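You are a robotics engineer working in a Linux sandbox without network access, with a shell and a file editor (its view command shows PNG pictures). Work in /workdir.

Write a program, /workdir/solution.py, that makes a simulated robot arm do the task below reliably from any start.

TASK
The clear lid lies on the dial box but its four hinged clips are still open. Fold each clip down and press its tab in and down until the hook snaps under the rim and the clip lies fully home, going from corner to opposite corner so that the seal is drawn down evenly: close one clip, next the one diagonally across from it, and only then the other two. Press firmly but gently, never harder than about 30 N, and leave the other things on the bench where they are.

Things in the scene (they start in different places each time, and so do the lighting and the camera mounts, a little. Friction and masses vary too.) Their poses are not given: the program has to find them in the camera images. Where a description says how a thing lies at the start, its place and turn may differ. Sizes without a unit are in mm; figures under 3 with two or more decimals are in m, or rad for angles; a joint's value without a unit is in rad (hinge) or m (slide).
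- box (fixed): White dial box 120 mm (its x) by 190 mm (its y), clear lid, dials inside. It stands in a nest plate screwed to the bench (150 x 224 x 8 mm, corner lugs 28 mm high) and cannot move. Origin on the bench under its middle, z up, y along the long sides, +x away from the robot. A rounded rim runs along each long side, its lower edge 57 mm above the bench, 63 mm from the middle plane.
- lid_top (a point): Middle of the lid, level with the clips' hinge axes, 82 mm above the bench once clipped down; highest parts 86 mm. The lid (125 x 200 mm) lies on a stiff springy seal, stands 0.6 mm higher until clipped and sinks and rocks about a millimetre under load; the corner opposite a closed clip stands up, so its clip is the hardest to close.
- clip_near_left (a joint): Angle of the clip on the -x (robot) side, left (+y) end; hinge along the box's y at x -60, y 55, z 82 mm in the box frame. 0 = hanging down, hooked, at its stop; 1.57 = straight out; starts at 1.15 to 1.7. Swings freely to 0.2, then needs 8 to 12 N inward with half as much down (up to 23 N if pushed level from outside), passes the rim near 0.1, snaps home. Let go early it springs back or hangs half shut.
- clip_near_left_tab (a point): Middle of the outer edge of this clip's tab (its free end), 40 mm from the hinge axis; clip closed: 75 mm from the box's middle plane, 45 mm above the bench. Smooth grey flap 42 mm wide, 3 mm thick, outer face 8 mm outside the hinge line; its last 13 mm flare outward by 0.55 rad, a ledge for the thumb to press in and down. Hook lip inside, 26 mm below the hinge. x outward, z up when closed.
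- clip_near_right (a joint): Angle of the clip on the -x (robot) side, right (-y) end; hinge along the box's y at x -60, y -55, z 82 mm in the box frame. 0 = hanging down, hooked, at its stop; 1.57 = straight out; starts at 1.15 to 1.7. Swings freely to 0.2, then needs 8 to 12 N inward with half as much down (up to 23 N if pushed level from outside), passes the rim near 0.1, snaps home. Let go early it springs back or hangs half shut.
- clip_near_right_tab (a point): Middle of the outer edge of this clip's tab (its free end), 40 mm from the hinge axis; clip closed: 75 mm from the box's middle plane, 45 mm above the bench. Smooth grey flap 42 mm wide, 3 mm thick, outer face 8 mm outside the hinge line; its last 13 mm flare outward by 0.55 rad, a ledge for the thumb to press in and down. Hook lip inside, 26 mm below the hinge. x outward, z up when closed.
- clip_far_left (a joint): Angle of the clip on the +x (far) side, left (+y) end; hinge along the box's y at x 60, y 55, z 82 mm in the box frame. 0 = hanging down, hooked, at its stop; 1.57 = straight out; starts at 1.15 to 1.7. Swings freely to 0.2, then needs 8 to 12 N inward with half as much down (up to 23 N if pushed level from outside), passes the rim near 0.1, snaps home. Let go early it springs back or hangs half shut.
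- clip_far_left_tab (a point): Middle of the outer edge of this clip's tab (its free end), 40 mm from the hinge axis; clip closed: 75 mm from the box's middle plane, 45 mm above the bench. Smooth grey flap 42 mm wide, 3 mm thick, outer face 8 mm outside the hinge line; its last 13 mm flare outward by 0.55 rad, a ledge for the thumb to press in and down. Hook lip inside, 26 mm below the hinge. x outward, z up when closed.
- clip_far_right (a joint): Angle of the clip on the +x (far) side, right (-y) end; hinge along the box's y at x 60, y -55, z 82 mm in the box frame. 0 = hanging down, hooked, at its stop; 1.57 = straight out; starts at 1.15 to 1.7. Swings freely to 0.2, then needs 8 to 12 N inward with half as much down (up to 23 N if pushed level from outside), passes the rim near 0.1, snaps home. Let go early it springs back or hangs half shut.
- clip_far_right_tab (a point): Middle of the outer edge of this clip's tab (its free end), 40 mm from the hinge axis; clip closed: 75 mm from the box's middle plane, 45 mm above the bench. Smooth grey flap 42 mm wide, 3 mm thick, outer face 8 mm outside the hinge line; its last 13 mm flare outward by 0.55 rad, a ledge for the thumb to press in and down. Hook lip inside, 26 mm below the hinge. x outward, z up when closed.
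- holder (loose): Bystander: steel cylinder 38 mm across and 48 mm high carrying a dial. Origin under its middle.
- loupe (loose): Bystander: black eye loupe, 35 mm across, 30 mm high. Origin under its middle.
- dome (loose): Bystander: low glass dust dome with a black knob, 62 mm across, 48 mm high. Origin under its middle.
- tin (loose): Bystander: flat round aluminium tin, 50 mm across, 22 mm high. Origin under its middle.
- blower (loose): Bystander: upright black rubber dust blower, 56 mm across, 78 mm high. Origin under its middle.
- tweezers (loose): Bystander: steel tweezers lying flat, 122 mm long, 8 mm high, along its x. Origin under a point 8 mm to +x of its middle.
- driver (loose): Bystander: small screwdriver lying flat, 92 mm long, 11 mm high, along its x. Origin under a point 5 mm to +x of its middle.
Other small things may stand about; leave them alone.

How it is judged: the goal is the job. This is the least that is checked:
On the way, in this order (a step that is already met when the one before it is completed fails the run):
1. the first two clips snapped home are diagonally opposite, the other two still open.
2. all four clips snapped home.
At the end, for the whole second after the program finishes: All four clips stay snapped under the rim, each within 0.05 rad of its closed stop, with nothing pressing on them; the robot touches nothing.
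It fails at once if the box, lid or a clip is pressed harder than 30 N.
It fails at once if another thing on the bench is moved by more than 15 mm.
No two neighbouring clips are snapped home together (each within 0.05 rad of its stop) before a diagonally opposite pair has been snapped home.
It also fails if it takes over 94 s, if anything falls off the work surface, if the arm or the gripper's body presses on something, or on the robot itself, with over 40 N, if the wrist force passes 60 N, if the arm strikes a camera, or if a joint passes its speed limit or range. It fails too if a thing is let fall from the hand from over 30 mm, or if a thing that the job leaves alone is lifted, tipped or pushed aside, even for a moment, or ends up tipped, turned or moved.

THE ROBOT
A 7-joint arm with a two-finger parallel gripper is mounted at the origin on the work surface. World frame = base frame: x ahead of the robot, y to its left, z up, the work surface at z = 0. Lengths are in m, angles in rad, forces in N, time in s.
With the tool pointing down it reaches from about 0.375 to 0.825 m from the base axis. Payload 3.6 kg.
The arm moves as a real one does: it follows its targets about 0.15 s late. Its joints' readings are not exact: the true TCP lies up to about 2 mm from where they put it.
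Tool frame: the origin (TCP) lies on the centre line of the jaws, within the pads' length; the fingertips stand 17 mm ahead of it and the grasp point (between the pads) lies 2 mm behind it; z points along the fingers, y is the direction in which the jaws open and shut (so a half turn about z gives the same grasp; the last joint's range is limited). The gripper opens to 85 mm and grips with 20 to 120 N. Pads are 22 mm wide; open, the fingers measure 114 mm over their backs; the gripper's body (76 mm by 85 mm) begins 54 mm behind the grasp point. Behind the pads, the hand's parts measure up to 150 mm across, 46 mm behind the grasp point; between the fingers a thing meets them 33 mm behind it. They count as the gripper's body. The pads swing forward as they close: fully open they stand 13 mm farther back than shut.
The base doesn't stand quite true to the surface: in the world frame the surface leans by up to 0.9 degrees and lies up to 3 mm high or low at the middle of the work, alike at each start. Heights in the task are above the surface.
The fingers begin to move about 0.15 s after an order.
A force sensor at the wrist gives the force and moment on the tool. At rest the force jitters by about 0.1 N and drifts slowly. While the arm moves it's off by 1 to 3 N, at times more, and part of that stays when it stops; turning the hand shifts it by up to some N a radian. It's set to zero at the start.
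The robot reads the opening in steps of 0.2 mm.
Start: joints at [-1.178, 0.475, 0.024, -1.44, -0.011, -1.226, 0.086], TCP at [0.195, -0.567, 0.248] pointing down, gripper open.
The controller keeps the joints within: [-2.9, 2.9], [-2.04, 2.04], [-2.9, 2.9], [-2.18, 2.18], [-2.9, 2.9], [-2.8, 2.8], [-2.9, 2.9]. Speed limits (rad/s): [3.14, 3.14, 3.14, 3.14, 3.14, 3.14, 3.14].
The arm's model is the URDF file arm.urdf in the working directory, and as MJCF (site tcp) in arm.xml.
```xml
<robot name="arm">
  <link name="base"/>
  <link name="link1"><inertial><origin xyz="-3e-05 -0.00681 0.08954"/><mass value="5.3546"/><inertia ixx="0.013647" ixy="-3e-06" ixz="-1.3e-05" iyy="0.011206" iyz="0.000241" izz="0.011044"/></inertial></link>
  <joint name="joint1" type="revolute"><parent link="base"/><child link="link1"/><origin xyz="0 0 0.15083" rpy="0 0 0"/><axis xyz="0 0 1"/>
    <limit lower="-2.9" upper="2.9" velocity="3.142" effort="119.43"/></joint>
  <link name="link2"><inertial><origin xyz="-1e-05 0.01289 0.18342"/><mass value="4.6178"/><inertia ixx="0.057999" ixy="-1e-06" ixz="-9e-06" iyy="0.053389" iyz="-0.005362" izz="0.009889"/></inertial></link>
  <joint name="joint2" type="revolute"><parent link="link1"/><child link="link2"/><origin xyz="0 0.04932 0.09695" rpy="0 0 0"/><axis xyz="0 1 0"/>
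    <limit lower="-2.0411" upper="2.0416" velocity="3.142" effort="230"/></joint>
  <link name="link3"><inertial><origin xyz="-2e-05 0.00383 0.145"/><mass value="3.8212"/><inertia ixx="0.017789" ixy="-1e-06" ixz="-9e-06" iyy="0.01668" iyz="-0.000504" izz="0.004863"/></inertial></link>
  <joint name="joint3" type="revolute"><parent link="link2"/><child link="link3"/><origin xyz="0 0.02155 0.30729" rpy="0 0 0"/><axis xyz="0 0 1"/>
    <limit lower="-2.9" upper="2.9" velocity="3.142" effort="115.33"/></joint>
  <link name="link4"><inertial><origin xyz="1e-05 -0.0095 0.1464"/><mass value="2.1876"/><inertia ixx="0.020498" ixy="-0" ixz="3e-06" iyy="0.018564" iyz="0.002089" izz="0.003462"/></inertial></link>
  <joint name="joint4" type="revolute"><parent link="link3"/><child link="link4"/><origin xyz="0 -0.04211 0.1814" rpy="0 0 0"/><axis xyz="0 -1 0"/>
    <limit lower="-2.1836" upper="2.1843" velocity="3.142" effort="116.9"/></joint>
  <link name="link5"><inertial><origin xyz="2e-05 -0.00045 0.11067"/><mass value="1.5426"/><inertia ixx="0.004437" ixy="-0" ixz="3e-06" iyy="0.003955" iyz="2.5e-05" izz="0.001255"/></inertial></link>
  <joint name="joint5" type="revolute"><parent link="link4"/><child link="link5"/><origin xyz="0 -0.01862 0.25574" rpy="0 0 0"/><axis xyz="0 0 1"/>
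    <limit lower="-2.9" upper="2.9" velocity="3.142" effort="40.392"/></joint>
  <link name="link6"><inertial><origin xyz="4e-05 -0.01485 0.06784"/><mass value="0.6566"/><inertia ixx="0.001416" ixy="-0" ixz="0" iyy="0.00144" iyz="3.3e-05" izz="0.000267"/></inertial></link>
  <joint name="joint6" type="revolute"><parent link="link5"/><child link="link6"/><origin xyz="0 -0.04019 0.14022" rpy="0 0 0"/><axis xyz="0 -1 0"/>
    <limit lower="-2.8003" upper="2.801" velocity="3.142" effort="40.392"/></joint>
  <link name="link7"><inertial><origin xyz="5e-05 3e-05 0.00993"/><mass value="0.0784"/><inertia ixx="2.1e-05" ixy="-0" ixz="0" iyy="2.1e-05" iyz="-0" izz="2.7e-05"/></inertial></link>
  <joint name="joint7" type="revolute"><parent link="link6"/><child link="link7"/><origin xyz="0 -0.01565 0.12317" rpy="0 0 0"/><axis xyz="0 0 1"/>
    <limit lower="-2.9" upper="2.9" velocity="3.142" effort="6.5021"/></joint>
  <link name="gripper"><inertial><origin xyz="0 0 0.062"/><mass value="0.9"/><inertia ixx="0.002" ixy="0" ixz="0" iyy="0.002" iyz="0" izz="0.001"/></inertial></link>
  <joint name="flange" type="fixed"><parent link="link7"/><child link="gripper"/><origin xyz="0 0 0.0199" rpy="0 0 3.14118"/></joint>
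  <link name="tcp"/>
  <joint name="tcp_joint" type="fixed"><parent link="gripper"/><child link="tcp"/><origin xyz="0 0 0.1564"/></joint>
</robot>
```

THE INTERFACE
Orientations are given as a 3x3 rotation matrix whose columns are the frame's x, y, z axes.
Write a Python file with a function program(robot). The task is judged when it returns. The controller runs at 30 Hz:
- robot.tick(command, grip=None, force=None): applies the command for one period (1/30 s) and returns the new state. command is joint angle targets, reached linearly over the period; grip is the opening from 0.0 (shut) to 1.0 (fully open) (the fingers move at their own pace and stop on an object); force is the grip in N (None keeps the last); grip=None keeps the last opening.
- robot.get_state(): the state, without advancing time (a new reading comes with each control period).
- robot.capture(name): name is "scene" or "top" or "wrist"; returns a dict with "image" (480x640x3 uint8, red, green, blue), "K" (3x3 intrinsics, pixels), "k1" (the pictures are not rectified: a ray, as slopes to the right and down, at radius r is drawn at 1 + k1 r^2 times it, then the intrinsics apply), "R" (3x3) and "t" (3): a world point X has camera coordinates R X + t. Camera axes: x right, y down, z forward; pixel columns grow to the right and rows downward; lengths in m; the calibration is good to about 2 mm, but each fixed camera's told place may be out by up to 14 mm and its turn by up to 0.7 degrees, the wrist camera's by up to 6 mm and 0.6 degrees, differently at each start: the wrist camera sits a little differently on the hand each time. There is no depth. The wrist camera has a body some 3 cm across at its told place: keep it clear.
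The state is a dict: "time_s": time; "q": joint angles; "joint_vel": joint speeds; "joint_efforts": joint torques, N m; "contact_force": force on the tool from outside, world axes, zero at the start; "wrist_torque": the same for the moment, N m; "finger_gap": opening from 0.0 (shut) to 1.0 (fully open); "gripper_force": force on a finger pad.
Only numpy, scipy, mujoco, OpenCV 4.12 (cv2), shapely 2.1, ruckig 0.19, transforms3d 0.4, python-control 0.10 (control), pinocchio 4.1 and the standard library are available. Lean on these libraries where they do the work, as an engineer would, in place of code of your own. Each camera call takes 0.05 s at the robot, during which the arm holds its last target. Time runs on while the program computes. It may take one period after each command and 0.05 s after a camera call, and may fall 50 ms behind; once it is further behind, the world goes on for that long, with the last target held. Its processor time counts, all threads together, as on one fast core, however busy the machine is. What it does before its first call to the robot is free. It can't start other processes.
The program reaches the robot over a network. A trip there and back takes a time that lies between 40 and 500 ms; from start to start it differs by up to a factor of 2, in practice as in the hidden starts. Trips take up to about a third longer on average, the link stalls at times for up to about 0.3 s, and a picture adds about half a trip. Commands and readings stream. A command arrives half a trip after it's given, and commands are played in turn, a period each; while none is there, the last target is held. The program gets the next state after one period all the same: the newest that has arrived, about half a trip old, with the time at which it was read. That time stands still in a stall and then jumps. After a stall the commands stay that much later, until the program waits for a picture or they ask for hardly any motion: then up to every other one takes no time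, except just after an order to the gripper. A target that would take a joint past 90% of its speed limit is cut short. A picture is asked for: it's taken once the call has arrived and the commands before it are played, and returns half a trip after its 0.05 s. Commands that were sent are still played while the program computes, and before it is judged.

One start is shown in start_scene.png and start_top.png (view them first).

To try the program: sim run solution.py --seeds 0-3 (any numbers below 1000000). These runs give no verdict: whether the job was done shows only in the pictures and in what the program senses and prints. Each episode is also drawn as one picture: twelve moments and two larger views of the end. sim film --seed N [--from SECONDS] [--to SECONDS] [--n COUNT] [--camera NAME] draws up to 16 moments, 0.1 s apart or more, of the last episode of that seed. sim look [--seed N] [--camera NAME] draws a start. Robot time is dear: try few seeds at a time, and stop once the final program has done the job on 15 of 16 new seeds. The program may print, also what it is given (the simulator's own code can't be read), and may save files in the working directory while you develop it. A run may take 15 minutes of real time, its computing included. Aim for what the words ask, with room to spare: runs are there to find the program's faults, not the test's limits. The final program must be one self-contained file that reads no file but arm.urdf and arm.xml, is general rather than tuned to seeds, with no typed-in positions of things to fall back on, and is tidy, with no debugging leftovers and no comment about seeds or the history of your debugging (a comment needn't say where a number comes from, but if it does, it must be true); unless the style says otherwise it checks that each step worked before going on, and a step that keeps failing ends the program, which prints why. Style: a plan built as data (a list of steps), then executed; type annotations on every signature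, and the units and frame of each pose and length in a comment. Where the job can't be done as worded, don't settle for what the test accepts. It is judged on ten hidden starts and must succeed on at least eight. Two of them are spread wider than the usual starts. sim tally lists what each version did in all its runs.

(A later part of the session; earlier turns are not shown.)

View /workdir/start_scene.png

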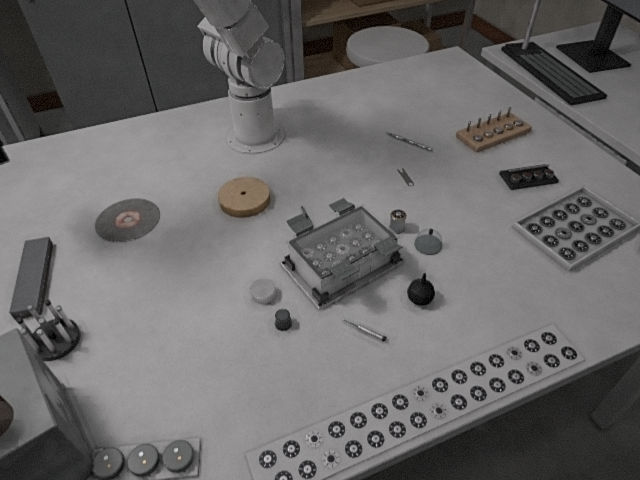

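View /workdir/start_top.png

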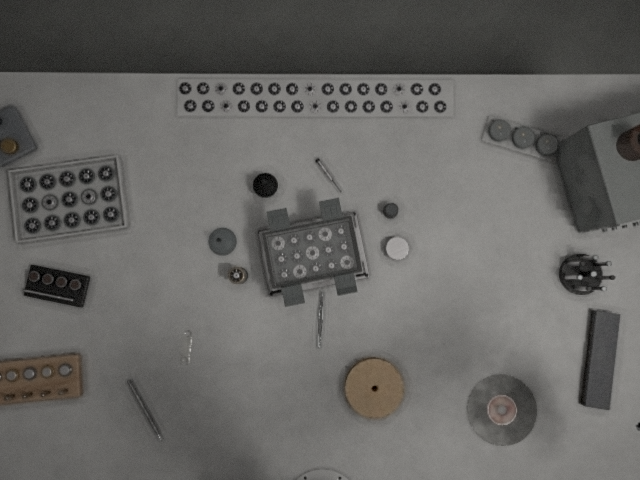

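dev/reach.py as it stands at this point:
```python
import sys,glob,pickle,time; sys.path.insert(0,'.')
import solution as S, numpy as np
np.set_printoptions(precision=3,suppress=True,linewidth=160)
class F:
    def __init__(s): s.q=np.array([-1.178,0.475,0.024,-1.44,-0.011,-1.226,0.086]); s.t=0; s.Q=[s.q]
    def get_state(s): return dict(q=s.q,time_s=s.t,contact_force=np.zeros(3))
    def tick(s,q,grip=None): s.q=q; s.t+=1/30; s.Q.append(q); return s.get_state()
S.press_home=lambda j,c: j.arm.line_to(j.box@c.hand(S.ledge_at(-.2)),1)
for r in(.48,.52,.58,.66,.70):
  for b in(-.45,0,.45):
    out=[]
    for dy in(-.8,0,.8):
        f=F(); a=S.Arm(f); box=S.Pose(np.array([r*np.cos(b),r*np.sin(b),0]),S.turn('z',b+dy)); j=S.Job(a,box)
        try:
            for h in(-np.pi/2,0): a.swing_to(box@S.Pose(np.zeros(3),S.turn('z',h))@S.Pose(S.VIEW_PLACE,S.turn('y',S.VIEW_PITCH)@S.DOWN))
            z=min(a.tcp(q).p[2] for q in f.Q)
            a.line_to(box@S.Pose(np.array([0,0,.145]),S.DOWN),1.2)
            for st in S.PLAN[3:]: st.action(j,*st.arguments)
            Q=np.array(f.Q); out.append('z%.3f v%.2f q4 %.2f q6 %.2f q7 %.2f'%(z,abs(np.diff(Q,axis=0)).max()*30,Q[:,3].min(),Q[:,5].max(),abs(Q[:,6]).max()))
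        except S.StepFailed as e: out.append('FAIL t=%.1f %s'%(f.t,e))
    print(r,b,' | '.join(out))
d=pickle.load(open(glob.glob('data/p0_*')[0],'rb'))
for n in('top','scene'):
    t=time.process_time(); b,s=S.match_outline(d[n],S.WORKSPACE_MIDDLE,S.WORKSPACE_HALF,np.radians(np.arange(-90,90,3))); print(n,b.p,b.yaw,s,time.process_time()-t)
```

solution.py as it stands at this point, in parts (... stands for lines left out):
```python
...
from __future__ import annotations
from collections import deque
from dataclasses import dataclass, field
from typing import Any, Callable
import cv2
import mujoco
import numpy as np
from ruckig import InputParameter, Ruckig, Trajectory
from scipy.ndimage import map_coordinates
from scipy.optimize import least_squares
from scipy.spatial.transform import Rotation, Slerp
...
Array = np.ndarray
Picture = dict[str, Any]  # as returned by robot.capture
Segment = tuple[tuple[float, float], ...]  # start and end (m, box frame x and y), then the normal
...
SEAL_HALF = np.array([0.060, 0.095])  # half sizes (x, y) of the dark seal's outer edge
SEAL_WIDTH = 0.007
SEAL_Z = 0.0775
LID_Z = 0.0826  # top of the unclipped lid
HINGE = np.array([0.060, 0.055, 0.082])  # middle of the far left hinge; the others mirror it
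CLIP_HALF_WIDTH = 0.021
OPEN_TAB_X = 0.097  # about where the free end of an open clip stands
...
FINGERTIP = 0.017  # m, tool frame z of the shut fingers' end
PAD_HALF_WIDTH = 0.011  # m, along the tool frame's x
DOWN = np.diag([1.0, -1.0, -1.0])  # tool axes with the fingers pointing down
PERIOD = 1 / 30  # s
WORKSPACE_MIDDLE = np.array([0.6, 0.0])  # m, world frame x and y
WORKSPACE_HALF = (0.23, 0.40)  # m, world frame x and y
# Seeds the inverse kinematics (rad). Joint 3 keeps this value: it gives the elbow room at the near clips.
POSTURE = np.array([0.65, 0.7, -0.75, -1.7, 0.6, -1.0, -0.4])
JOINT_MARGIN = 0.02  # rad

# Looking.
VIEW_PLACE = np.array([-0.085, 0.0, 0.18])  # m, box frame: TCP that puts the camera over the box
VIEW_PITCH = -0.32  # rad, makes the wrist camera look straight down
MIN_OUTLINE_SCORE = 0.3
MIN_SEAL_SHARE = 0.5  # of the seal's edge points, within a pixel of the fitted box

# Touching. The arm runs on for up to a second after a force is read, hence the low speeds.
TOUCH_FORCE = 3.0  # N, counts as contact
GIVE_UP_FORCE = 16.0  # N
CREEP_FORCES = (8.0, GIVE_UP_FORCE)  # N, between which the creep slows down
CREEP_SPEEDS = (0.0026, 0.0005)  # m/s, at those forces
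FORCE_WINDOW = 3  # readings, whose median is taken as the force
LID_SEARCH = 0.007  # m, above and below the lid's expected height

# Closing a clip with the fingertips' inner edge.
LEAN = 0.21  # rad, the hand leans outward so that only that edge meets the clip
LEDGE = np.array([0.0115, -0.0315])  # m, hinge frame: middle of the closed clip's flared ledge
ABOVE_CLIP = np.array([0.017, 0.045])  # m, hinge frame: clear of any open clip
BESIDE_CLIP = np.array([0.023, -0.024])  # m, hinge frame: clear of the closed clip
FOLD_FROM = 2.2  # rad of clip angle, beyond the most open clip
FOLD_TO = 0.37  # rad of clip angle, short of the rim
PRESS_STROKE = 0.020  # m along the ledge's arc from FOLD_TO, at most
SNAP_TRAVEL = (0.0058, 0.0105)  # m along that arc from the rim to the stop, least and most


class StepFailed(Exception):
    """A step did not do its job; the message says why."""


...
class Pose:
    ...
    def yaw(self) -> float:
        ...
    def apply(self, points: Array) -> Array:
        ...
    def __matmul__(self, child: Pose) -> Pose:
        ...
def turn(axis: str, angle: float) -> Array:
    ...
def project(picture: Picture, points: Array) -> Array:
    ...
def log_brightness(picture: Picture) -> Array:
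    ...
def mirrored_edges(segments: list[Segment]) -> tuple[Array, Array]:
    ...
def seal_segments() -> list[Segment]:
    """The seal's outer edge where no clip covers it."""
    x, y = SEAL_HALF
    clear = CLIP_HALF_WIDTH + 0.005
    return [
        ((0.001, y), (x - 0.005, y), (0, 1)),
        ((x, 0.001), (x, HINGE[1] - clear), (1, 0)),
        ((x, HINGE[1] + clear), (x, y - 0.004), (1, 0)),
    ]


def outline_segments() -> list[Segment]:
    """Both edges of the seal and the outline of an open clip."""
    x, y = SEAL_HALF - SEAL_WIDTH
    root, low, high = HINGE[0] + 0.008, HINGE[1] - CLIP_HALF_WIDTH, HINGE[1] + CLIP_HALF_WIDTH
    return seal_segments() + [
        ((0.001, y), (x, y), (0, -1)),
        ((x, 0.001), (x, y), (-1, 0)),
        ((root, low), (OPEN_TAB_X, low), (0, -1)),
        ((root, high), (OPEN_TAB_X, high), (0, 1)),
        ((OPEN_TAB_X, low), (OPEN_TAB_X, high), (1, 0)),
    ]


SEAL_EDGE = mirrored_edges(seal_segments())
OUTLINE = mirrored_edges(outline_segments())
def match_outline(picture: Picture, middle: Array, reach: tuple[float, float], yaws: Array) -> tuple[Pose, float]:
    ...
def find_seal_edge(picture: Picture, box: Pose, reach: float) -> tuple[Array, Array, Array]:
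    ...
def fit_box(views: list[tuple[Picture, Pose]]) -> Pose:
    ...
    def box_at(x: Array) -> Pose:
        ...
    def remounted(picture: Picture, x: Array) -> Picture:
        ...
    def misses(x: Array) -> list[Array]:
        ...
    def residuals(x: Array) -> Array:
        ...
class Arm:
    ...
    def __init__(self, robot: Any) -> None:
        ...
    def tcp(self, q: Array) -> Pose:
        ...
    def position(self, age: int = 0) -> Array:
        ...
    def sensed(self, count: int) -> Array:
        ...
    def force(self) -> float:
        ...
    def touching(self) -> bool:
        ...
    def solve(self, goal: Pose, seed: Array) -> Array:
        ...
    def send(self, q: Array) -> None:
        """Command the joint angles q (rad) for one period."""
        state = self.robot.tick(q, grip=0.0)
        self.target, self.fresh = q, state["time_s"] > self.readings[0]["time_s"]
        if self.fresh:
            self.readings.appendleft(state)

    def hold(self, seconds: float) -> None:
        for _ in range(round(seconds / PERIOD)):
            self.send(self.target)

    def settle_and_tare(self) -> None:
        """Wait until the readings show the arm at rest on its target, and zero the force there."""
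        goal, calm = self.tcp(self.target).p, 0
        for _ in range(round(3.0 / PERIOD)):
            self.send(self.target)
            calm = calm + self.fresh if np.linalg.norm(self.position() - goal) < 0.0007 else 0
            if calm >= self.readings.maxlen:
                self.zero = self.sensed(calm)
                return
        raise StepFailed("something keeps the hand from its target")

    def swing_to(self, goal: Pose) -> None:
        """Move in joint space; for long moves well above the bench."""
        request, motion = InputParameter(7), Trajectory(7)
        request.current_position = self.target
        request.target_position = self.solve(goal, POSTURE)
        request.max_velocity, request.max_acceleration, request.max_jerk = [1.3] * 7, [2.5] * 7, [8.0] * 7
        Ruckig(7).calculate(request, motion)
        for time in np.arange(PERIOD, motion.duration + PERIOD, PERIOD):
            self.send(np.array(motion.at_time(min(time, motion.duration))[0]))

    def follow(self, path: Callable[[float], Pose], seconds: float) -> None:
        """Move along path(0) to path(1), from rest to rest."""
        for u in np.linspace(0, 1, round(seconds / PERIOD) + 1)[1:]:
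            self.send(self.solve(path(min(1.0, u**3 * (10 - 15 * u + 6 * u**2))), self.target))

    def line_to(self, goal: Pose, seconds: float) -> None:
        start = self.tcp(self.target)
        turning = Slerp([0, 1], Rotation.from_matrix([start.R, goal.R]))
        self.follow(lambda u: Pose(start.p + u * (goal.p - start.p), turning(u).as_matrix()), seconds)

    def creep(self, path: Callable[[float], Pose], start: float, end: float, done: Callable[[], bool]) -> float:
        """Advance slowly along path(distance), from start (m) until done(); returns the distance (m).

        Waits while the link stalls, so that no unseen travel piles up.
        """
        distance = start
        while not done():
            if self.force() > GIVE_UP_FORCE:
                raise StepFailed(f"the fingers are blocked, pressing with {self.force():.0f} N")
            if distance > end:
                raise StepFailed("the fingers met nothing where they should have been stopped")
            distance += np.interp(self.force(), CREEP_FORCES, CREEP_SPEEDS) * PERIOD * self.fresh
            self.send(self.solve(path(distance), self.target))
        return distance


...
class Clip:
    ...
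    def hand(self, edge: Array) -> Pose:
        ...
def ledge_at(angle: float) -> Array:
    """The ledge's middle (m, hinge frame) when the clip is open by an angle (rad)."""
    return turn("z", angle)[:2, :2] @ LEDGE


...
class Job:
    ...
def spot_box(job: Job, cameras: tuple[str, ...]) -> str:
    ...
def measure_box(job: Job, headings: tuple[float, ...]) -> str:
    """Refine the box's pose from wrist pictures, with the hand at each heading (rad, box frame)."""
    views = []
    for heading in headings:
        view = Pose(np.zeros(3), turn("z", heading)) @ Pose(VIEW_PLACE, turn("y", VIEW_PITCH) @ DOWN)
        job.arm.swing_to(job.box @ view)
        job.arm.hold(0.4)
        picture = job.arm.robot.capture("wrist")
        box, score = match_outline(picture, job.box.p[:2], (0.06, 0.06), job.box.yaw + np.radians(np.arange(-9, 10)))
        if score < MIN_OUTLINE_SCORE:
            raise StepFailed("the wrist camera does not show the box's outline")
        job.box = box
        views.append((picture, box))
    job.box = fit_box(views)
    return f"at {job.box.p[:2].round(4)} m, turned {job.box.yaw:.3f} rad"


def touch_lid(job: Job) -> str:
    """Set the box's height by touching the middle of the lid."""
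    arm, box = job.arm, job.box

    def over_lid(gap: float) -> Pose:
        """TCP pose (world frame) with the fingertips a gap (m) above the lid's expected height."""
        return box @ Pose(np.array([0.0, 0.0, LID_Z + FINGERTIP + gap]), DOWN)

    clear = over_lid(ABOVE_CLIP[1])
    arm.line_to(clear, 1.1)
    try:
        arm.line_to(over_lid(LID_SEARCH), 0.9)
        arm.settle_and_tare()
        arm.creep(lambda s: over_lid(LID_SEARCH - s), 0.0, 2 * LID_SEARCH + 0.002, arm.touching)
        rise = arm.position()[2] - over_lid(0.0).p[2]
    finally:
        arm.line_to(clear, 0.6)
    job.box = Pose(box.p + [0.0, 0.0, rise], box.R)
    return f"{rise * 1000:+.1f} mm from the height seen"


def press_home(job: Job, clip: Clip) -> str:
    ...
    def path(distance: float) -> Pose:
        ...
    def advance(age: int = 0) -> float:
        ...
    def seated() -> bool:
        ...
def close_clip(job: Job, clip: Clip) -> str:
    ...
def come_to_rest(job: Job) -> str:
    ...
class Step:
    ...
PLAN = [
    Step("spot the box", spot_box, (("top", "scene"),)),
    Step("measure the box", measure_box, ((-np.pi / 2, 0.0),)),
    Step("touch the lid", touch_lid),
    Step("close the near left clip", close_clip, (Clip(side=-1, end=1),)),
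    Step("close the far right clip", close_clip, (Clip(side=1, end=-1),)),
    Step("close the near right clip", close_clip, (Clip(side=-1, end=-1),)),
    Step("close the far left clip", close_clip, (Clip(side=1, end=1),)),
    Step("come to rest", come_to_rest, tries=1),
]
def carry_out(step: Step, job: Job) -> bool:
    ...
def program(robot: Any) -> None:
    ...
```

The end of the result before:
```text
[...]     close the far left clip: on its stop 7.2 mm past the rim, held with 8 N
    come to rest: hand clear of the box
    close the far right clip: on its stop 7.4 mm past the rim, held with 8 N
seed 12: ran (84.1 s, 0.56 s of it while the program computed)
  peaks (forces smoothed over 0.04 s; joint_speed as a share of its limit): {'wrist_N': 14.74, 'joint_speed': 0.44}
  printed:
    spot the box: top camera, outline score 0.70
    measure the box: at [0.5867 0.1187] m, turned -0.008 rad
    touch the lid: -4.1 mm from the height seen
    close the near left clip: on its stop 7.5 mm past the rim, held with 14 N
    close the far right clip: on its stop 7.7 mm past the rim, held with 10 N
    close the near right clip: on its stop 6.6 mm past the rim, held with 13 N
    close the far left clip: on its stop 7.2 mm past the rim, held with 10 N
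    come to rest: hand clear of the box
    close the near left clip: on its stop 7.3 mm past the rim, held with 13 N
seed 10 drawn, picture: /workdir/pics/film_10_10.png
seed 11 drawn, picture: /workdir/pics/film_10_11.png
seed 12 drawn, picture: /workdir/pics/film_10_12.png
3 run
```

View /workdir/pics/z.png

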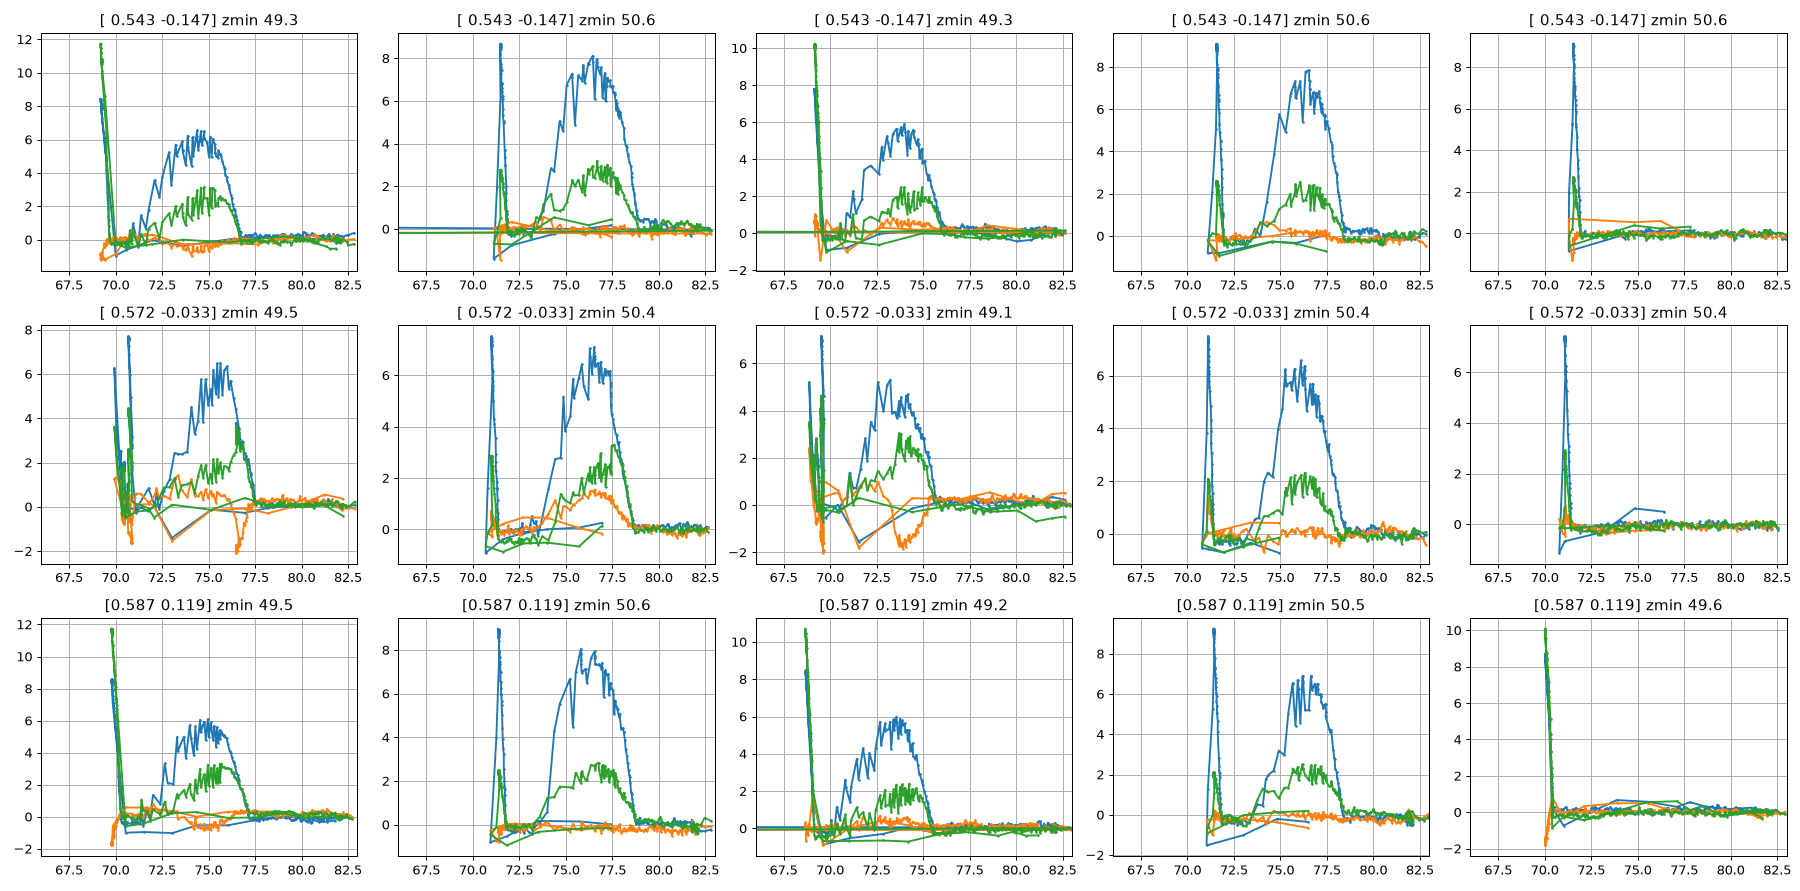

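```bash
cd /workdir; python - <<'E'
s=open('solution.py').read()
def rep(a,b):
    global s
    assert s.count(a)==1,a
    s=s.replace(a,b)
rep("LEDGE = np.array([0.0115, -0.0315])  # m, hinge frame: middle of the closed clip's flared ledge","LEDGE = np.array([0.0121, -0.0325])  # m, hinge frame: where the closed clip's flared ledge is pressed")
rep('''"""The ledge's middle (m, hinge frame) when''','''"""The point pressed on the ledge (m, hinge frame) when''')
rep('SNAP_TRAVEL = (0.0058,','SNAP_TRAVEL = (0.0056,')
rep("LID_SEARCH = 0.007  # m, above and below the lid's expected height","LID_APPROACH = 0.007  # m above the lid's expected height, where the touch starts\nLID_STROKE = 0.019  # m down from there, at most")
rep('over_lid(LID_SEARCH), 0.9','over_lid(LID_APPROACH), 0.9')
rep('over_lid(LID_SEARCH - s), 0.0, 2 * LID_SEARCH + 0.002,','over_lid(LID_APPROACH - s), 0.0, LID_STROKE,')
rep('''    def hold(self, seconds: float) -> None:
''','''    def hold(self, seconds: float) -> None:
        """Keep the last target while the readings come in."""
''')
rep('''    def line_to(self, goal: Pose, seconds: float) -> None:
''','''    def line_to(self, goal: Pose, seconds: float) -> None:
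        """Move the TCP straight to the goal (world frame), turning evenly on the way."""
''')
rep('"""Move in joint space; for long moves well above the bench."""','"""Move to the goal (world frame) in joint space; for long moves well above the bench."""')
rep('"""Move along path(0) to path(1), from rest to rest."""','"""Move through the poses (world frame) from path(0) to path(1), from rest to rest."""')
rep('''        """Advance slowly along path(distance), from start (m) until done(); returns the distance (m).

        Waits while the link stalls, so that no unseen travel piles up.''','''        """Advance slowly through the poses path(distance) (world frame) until done().

        The distance (m) runs from start to end at most, and the one reached is returned.
        Waits while the link stalls, so that no unseen travel piles up.''')
rep('''        for _ in range(round(3.0 / PERIOD)):
            self.send(self.target)
            calm = calm + self.fresh if np.linalg.norm(self.position() - goal) < 0.0007 else 0
''','''        for _ in range(round(SETTLE_TIMEOUT / PERIOD)):
            self.send(self.target)
            calm = calm + self.fresh if np.linalg.norm(self.position() - goal) < SETTLE_DISTANCE else 0
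''')
rep('JOINT_MARGIN = 0.02  # rad\n','JOINT_MARGIN = 0.02  # rad\nSETTLE_DISTANCE = 0.0007  # m between the TCP and its target\nSETTLE_TIMEOUT = 3.0  # s\n')
rep('''        box, score = match_outline(picture, job.box.p[:2], (0.06, 0.06), job.box.yaw + np.radians(np.arange(-9, 10)))
''','''        yaws = job.box.yaw + np.radians(np.arange(-9, 10))
        box, score = match_outline(picture, job.box.p[:2], VIEW_SEARCH, yaws)
''')
rep('MIN_OUTLINE_SCORE = 0.3\n','VIEW_SEARCH = (0.06, 0.06)  # m, world frame x and y, to either side of the rough place\nMIN_OUTLINE_SCORE = 0.3\n')
rep('''    clear = CLIP_HALF_WIDTH + 0.005
''','''    clear = CLIP_HALF_WIDTH + 0.005  # m, to either side of a clip's middle
''')
rep('''"""The seal's outer edge where no clip covers it."""''','''"""The seal's outer edge where no clip covers it (m, box frame)."""''')
rep('''outline of an open clip."""''','''outline of an open clip (m, box frame)."""''')
open('solution.py','w').write(s)
E
python dev/reach.py | cut -c1-130 | awk 'NR%3==2'; sim run solution.py --seeds 100-103
```

```text
0.48 0 FAIL t=19.0 the arm cannot reach [0.376 0.028 0.131] m | FAIL t=2.5 the arm cannot reach [0.395 0.    0.18 ] m | z0.166 v1.
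0.52 0 z0.177 v1.30 q4 -2.10 q6 -0.50 q7 2.30 | z0.180 v1.30 q4 -2.11 q6 -0.50 q7 1.72 | z0.167 v1.30 q4 -2.05 q6 -0.68 q7 1.80
0.58 0 z0.174 v1.30 q4 -1.95 q6 -0.58 q7 2.30 | z0.179 v1.30 q4 -1.96 q6 -0.59 q7 1.67 | z0.167 v1.30 q4 -1.90 q6 -0.73 q7 1.71
0.66 0 z0.171 v1.50 q4 -1.73 q6 -0.70 q7 2.34 | z0.177 v1.55 q4 -1.75 q6 -0.70 q7 1.63 | z0.168 v1.43 q4 -1.69 q6 -0.82 q7 1.60
0.7 0 z0.168 v1.73 q4 -1.62 q6 -0.76 q7 2.40 | z0.176 v1.85 q4 -1.64 q6 -0.76 q7 1.62 | z0.168 v1.67 q4 -1.58 q6 -0.88 q7 1.54
scene [ 0.568 -0.084  0.   ] -0.41887902047863906 0.421669602394104 0.5595697370000003
seed 100: ran (67.68 s, 0.56 s of it while the program computed)
  peaks (forces smoothed over 0.04 s; joint_speed as a share of its limit): {'wrist_N': 12.22, 'joint_speed': 0.42}
  printed:
    spot the box: top camera, outline score 0.51
    measure the box: at [0.5719 0.1062] m, turned -0.008 rad
    touch the lid: -2.2 mm from the height seen
    close the near left clip: on its stop 7.4 mm past the rim, held with 12 N
    close the far right clip: on its stop 7.8 mm past the rim, held with 8 N
    close the near right clip: on its stop 7.0 mm past the rim, held with 12 N
    close the far left clip: on its stop 7.2 mm past the rim, held with 8 N
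    come to rest: hand clear of the box
    All four clips are home.
seed 101: ran (70.97 s, 0.34 s of it while the program computed)
  peaks (forces smoothed over 0.04 s; joint_speed as a share of its limit): {'wrist_N': 14.6, 'joint_speed': 0.43}
  printed:
    spot the box: top camera, outline score 0.67
    measure the box: at [ 0.5741 -0.0947] m, turned -0.381 rad
    touch the lid: -1.7 mm from the height seen
    close the near left clip: on its stop 7.7 mm past the rim, held with 14 N
    close the far right clip: on its stop 7.9 mm past the rim, held with 10 N
    close the near right clip: on its stop 6.8 mm past the rim, held with 12 N
    close the far left clip: on its stop 7.3 mm past the rim, held with 9 N
    come to rest: hand clear of the box
    All four clips are home.
seed 102: ran (67.47 s, 0.7 s of it while the program computed)
  peaks (forces smoothed over 0.04 s; joint_speed as a share of its limit): {'wrist_N': 12.56, 'joint_speed': 0.45}
  printed:
    spot the box: top camera, outline score 0.62
    measure the box: at [ 0.5936 -0.0788] m, turned -0.534 rad
    touch the lid: +1.2 mm from the height seen
    close the near left clip: on its stop 7.3 mm past the rim, held with 8 N
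    close the far right clip: on its stop 7.8 mm past the rim, held with 8 N
    close the near right clip: on its stop 6.8 mm past the rim, held with 12 N
    close the far left clip: on its stop 7.3 mm past the rim, held with 9 N
    come to rest: hand clear of the box
    All four clips are home.
seed 103: ran (68.21 s, 0.47 s of it while the program computed)
  peaks (forces smoothed over 0.04 s; joint_speed as a share of its limit): {'wrist_N': 12.9, 'joint_speed': 0.42}
  printed:
    spot the box: top camera, outline score 0.58
    measure the box: at [ 0.526  -0.0535] m, turned -0.053 rad
    touch the lid: -1.3 mm from the height seen
    close the near left clip: on its stop 7.6 mm past the rim, held with 12 N
    close the far right clip: on its stop 7.7 mm past the rim, held with 9 N
    close the near right clip: on its stop 6.9 mm past the rim, held with 10 N
    close the far left clip: on its stop 7.2 mm past the rim, held with 8 N
    come to rest: hand clear of the box
    All four clips are home.
seed 100 drawn, picture: /workdir/pics/film_14_100.png
seed 101 drawn, picture: /workdir/pics/film_14_101.png
seed 102 drawn, picture: /workdir/pics/film_14_102.png
seed 103 drawn, picture: /workdir/pics/film_14_103.png
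4 run
```

```bash
cd /workdir; cat > dev/reach2.py <<'E'
import sys; sys.path.insert(0,'.')
import solution as S, numpy as np
class F:
    def get_state(s): return dict(q=np.zeros(7),time_s=0,contact_force=np.zeros(3))
a=S.Arm(F())
def ok(r,what):
    for dy in(-.8,-.4,0,.4,.8):
        box=S.Pose(np.array([r,0,0]),S.turn('z',dy))
        P=[box@S.Pose(np.zeros(3),S.turn('z',h))@S.Pose(S.VIEW_PLACE,S.turn('y',S.VIEW_PITCH)@S.DOWN) for h in(-np.pi/2,0)] if what=='v' else [box@st.arguments[0].hand(e) for st in S.PLAN[3:7] for e in [S.ledge_at(x) for x in(1.3,1,.7,.4,0)]+[S.BESIDE_CLIP,np.array([.023,.045])]]
        try: [a.solve(p,S.POSTURE) for p in P]
        except S.StepFailed: return False
    return True
rs=np.arange(.42,.76,.01)
S.VIEW_PLACE=np.array([-.04,0,.19]); S.VIEW_PITCH=-.16
for q3 in(-.75,-1.0,-1.25):
    S.POSTURE[2]=q3; g=[r for r in rs if ok(r,'v')]; print(q3,'view',round(g[0],2),round(g[-1],2))
    for lean in(.21,.15,.1):
        S.LEAN=lean; g=[r for r in rs if ok(r,'c')]; print(q3,lean,round(g[0],2),round(g[-1],2))
E
python dev/reach2.py
```

View /workdir/pics/film_14_103.png

```text
-0.75 view 0.42 0.75
-0.75 0.21 0.52 0.69
-0.75 0.15 0.5 0.71
-0.75 0.1 0.49 0.72
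-1.0 view 0.42 0.75
-1.0 0.21 0.5 0.7
-1.0 0.15 0.48 0.71
-1.0 0.1 0.47 0.73
-1.25 view 0.42 0.75
-1.25 0.21 0.48 0.7
-1.25 0.15 0.47 0.71
-1.25 0.1 0.45 0.73
```

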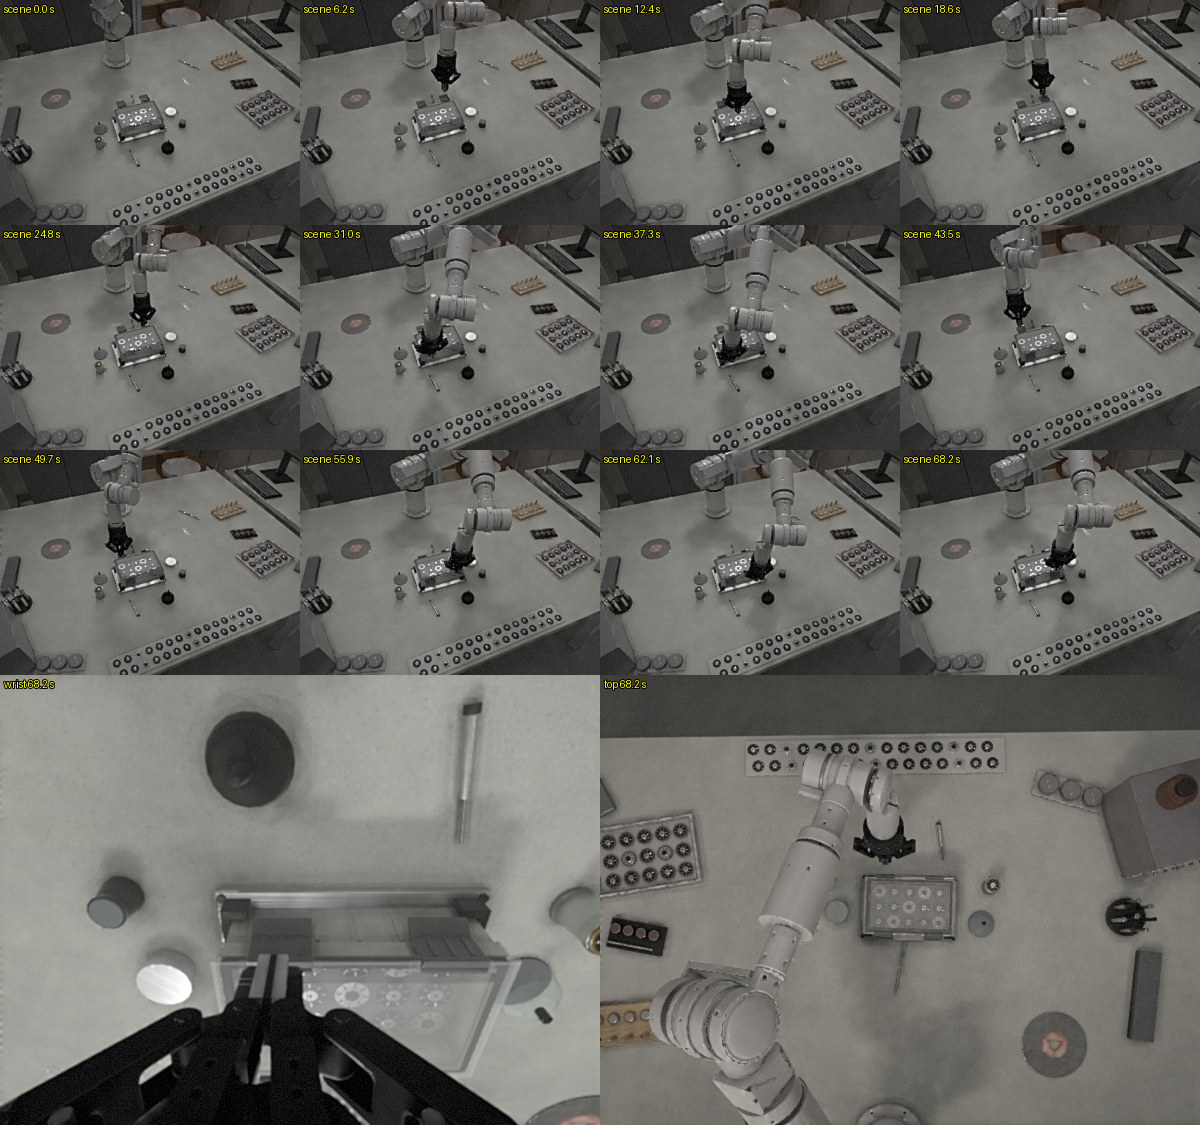

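```bash
cd /workdir; python - <<'E'
s=open('solution.py').read()
def rep(a,b):
    global s
    assert s.count(a)==1,a
    s=s.replace(a,b)
rep('[0.65, 0.7, -0.75, -1.7, 0.6, -1.0, -0.4]','[0.9, 1.0, -1.2, -1.6, 1.0, -1.2, -0.7]')
rep('LEAN = 0.21','LEAN = 0.17')
rep('np.array([-0.085, 0.0, 0.18])  # m, box frame: TCP that puts the camera over the box','np.array([-0.04, 0.0, 0.19])  # m, box frame: TCP that puts the camera over the box')
rep('VIEW_PITCH = -0.32  # rad, makes the wrist camera look straight down','VIEW_PITCH = -0.16  # rad, takes the fingers out of the way between the camera and the box')
open('solution.py','w').write(s)
E
sed -i 's/for r in(.48,.52,.58,.66,.70)/for r in(.47,.48,.5,.58,.66,.70)/' dev/reach.py; python dev/reach.py | cut -c1-150
python - <<'E'
import solution as S, numpy as np
np.set_printoptions(precision=2,suppress=True,linewidth=200)
exec(open('dev/reach.py').read().split('S.press_home')[0])
for b,dy in((0,0),(-.35,-.5),(.35,.5),(-.35,.5)):
    f=F(); a=S.Arm(f); box=S.Pose(np.array([.6*np.cos(b),.6*np.sin(b),0]),S.turn('z',b+dy))
    for h in(-np.pi/2,0): a.swing_to(box@S.Pose(np.zeros(3),S.turn('z',h))@S.Pose(S.VIEW_PLACE,S.turn('y',S.VIEW_PITCH)@S.DOWN))
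    print(np.array([np.r_[a.tcp(q).p,a.data.xpos[4]] for q in f.Q[::10]]).T, f.t)
E
```

```text
0.47 -0.45 z0.165 v1.30 q4 -2.11 q6 -0.79 q7 1.91 | z0.162 v1.30 q4 -2.13 q6 -0.81 q7 1.24 | z0.166 v1.30 q4 -2.10 q6 -0.98 q7 2.08
0.47 0 z0.165 v1.30 q4 -2.11 q6 -0.79 q7 1.91 | z0.162 v1.30 q4 -2.13 q6 -0.81 q7 1.24 | z0.166 v1.30 q4 -2.10 q6 -0.98 q7 2.08
0.47 0.45 z0.164 v1.30 q4 -2.11 q6 -0.79 q7 1.91 | z0.161 v1.30 q4 -2.13 q6 -0.81 q7 1.24 | z0.165 v1.30 q4 -2.10 q6 -0.98 q7 2.08
0.48 -0.45 z0.165 v1.30 q4 -2.08 q6 -0.81 q7 1.91 | z0.162 v1.30 q4 -2.10 q6 -0.83 q7 1.23 | z0.165 v1.30 q4 -2.07 q6 -1.00 q7 2.06
0.48 0 z0.165 v1.30 q4 -2.08 q6 -0.81 q7 1.91 | z0.161 v1.30 q4 -2.10 q6 -0.83 q7 1.23 | z0.164 v1.30 q4 -2.07 q6 -1.00 q7 2.06
0.48 0.45 z0.165 v1.30 q4 -2.08 q6 -0.81 q7 1.91 | z0.161 v1.30 q4 -2.10 q6 -0.83 q7 1.23 | z0.164 v1.30 q4 -2.07 q6 -1.00 q7 2.06
0.5 -0.45 z0.166 v1.30 q4 -2.04 q6 -0.84 q7 1.91 | z0.162 v1.30 q4 -2.05 q6 -0.86 q7 1.20 | z0.163 v1.30 q4 -2.02 q6 -1.03 q7 2.02
0.5 0 z0.166 v1.30 q4 -2.04 q6 -0.84 q7 1.91 | z0.161 v1.30 q4 -2.05 q6 -0.86 q7 1.20 | z0.163 v1.30 q4 -2.02 q6 -1.03 q7 2.02
0.5 0.45 z0.165 v1.30 q4 -2.04 q6 -0.84 q7 1.91 | z0.161 v1.30 q4 -2.05 q6 -0.86 q7 1.20 | z0.162 v1.30 q4 -2.02 q6 -1.03 q7 2.02
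0.58 -0.45 z0.174 v1.30 q4 -1.84 q6 -0.95 q7 1.96 | z0.165 v1.30 q4 -1.86 q6 -0.98 q7 1.17 | z0.160 v1.30 q4 -1.83 q6 -1.15 q7 1.88
0.58 0 z0.174 v1.30 q4 -1.84 q6 -0.95 q7 1.96 | z0.164 v1.30 q4 -1.86 q6 -0.98 q7 1.17 | z0.160 v1.30 q4 -1.83 q6 -1.15 q7 1.88
0.58 0.45 z0.174 v1.30 q4 -1.84 q6 -0.95 q7 1.96 | z0.163 v1.30 q4 -1.86 q6 -0.98 q7 1.17 | z0.159 v1.30 q4 -1.83 q6 -1.15 q7 1.88
0.66 -0.45 z0.188 v1.36 q4 -1.63 q6 -1.05 q7 2.05 | z0.176 v1.40 q4 -1.65 q6 -1.08 q7 1.23 | z0.165 v1.33 q4 -1.62 q6 -1.23 q7 1.76
0.66 0 z0.188 v1.36 q4 -1.63 q6 -1.05 q7 2.05 | z0.175 v1.40 q4 -1.65 q6 -1.08 q7 1.23 | z0.164 v1.33 q4 -1.62 q6 -1.23 q7 1.76
0.66 0.45 z0.188 v1.36 q4 -1.63 q6 -1.05 q7 2.05 | z0.174 v1.40 q4 -1.65 q6 -1.08 q7 1.23 | z0.163 v1.33 q4 -1.62 q6 -1.23 q7 1.76
0.7 -0.45 z0.187 v1.55 q4 -1.52 q6 -1.09 q7 2.12 | z0.184 v1.61 q4 -1.54 q6 -1.12 q7 1.27 | z0.170 v1.52 q4 -1.50 q6 -1.23 q7 1.70
0.7 0 z0.187 v1.55 q4 -1.52 q6 -1.09 q7 2.12 | z0.184 v1.61 q4 -1.54 q6 -1.12 q7 1.27 | z0.169 v1.52 q4 -1.50 q6 -1.23 q7 1.70
0.7 0.45 z0.187 v1.55 q4 -1.52 q6 -1.09 q7 2.12 | z0.183 v1.61 q4 -1.54 q6 -1.12 q7 1.27 | z0.169 v1.52 q4 -1.50 q6 -1.23 q7 1.70
top [ 0.59  -0.086  0.   ] -0.47123889803846897 0.6150762438774109 0.5420809579999997
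scene [ 0.568 -0.084  0.   ] -0.41887902047863906 0.421669602394104 0.5177506640000011
[[ 0.196  0.211  0.292  0.418  0.516  0.576  0.596  0.6    0.596  0.59   0.583  0.576  0.569  0.561]
 [-0.567 -0.56  -0.507 -0.397 -0.253 -0.086  0.02   0.04   0.035  0.028  0.021  0.014  0.008  0.002]
 [ 0.249  0.23   0.192  0.171  0.166  0.178  0.192  0.19   0.191  0.191  0.191  0.19   0.19   0.189]
 [ 0.112  0.129  0.204  0.293  0.336  0.312  0.27   0.266  0.263  0.258  0.253  0.248  0.243  0.237]
 [-0.196 -0.205 -0.186 -0.094  0.044  0.197  0.292  0.308  0.304  0.298  0.293  0.288  0.282  0.276]
 [ 0.682  0.673  0.652  0.629  0.603  0.573  0.539  0.527  0.535  0.544  0.554  0.563  0.572  0.581]] 4.56666666666666
[[ 0.196  0.212  0.285  0.388  0.487  0.566  0.594  0.593  0.584  0.574  0.563  0.551  0.538]
 [-0.567 -0.561 -0.516 -0.438 -0.336 -0.224 -0.18  -0.177 -0.177 -0.177 -0.178 -0.178 -0.178]
 [ 0.249  0.233  0.192  0.174  0.179  0.194  0.19   0.192  0.193  0.193  0.192  0.191  0.189]
 [ 0.112  0.13   0.21   0.304  0.366  0.38   0.384  0.379  0.367  0.355  0.342  0.329  0.316]
 [-0.196 -0.206 -0.196 -0.12   0.003  0.131  0.17   0.174  0.18   0.186  0.191  0.195  0.199]
 [ 0.682  0.672  0.645  0.613  0.576  0.533  0.506  0.512  0.524  0.536  0.548  0.559  0.57 ]] 4.233333333333328
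[[ 0.196  0.21   0.297  0.426  0.517  0.561  0.554  0.535  0.534  0.533  0.534  0.535  0.535  0.536  0.537]
 [-0.567 -0.558 -0.5   -0.378 -0.223 -0.048  0.13   0.221  0.232  0.224  0.214  0.205  0.196  0.188  0.179]
 [ 0.249  0.228  0.194  0.172  0.162  0.163  0.176  0.192  0.19   0.189  0.189  0.188  0.188  0.189  0.189]
 [ 0.112  0.128  0.197  0.275  0.31   0.283  0.194  0.124  0.116  0.123  0.131  0.139  0.146  0.154  0.161]
 [-0.196 -0.203 -0.178 -0.087  0.041  0.182  0.302  0.362  0.372  0.366  0.36   0.353  0.346  0.339  0.331]
 [ 0.682  0.674  0.659  0.644  0.626  0.606  0.584  0.559  0.551  0.555  0.559  0.563  0.568  0.572  0.576]] 4.899999999999992
[[ 0.196  0.21   0.279  0.388  0.481  0.54   0.557  0.554  0.548  0.543  0.538  0.533  0.528  0.524]
 [-0.567 -0.558 -0.505 -0.41  -0.293 -0.195 -0.166 -0.17  -0.178 -0.185 -0.193 -0.2   -0.207 -0.212]
 [ 0.249  0.225  0.181  0.163  0.169  0.192  0.19   0.19   0.189  0.188  0.188  0.188  0.189  0.19 ]
 [ 0.112  0.129  0.204  0.293  0.336  0.328  0.328  0.329  0.331  0.333  0.335  0.336  0.336  0.336]
 [-0.196 -0.205 -0.185 -0.092  0.047  0.172  0.209  0.204  0.194  0.184  0.173  0.163  0.153  0.146]
 [ 0.682  0.673  0.652  0.63   0.604  0.573  0.551  0.553  0.558  0.562  0.566  0.571  0.575  0.578]] 4.333333333333328
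```

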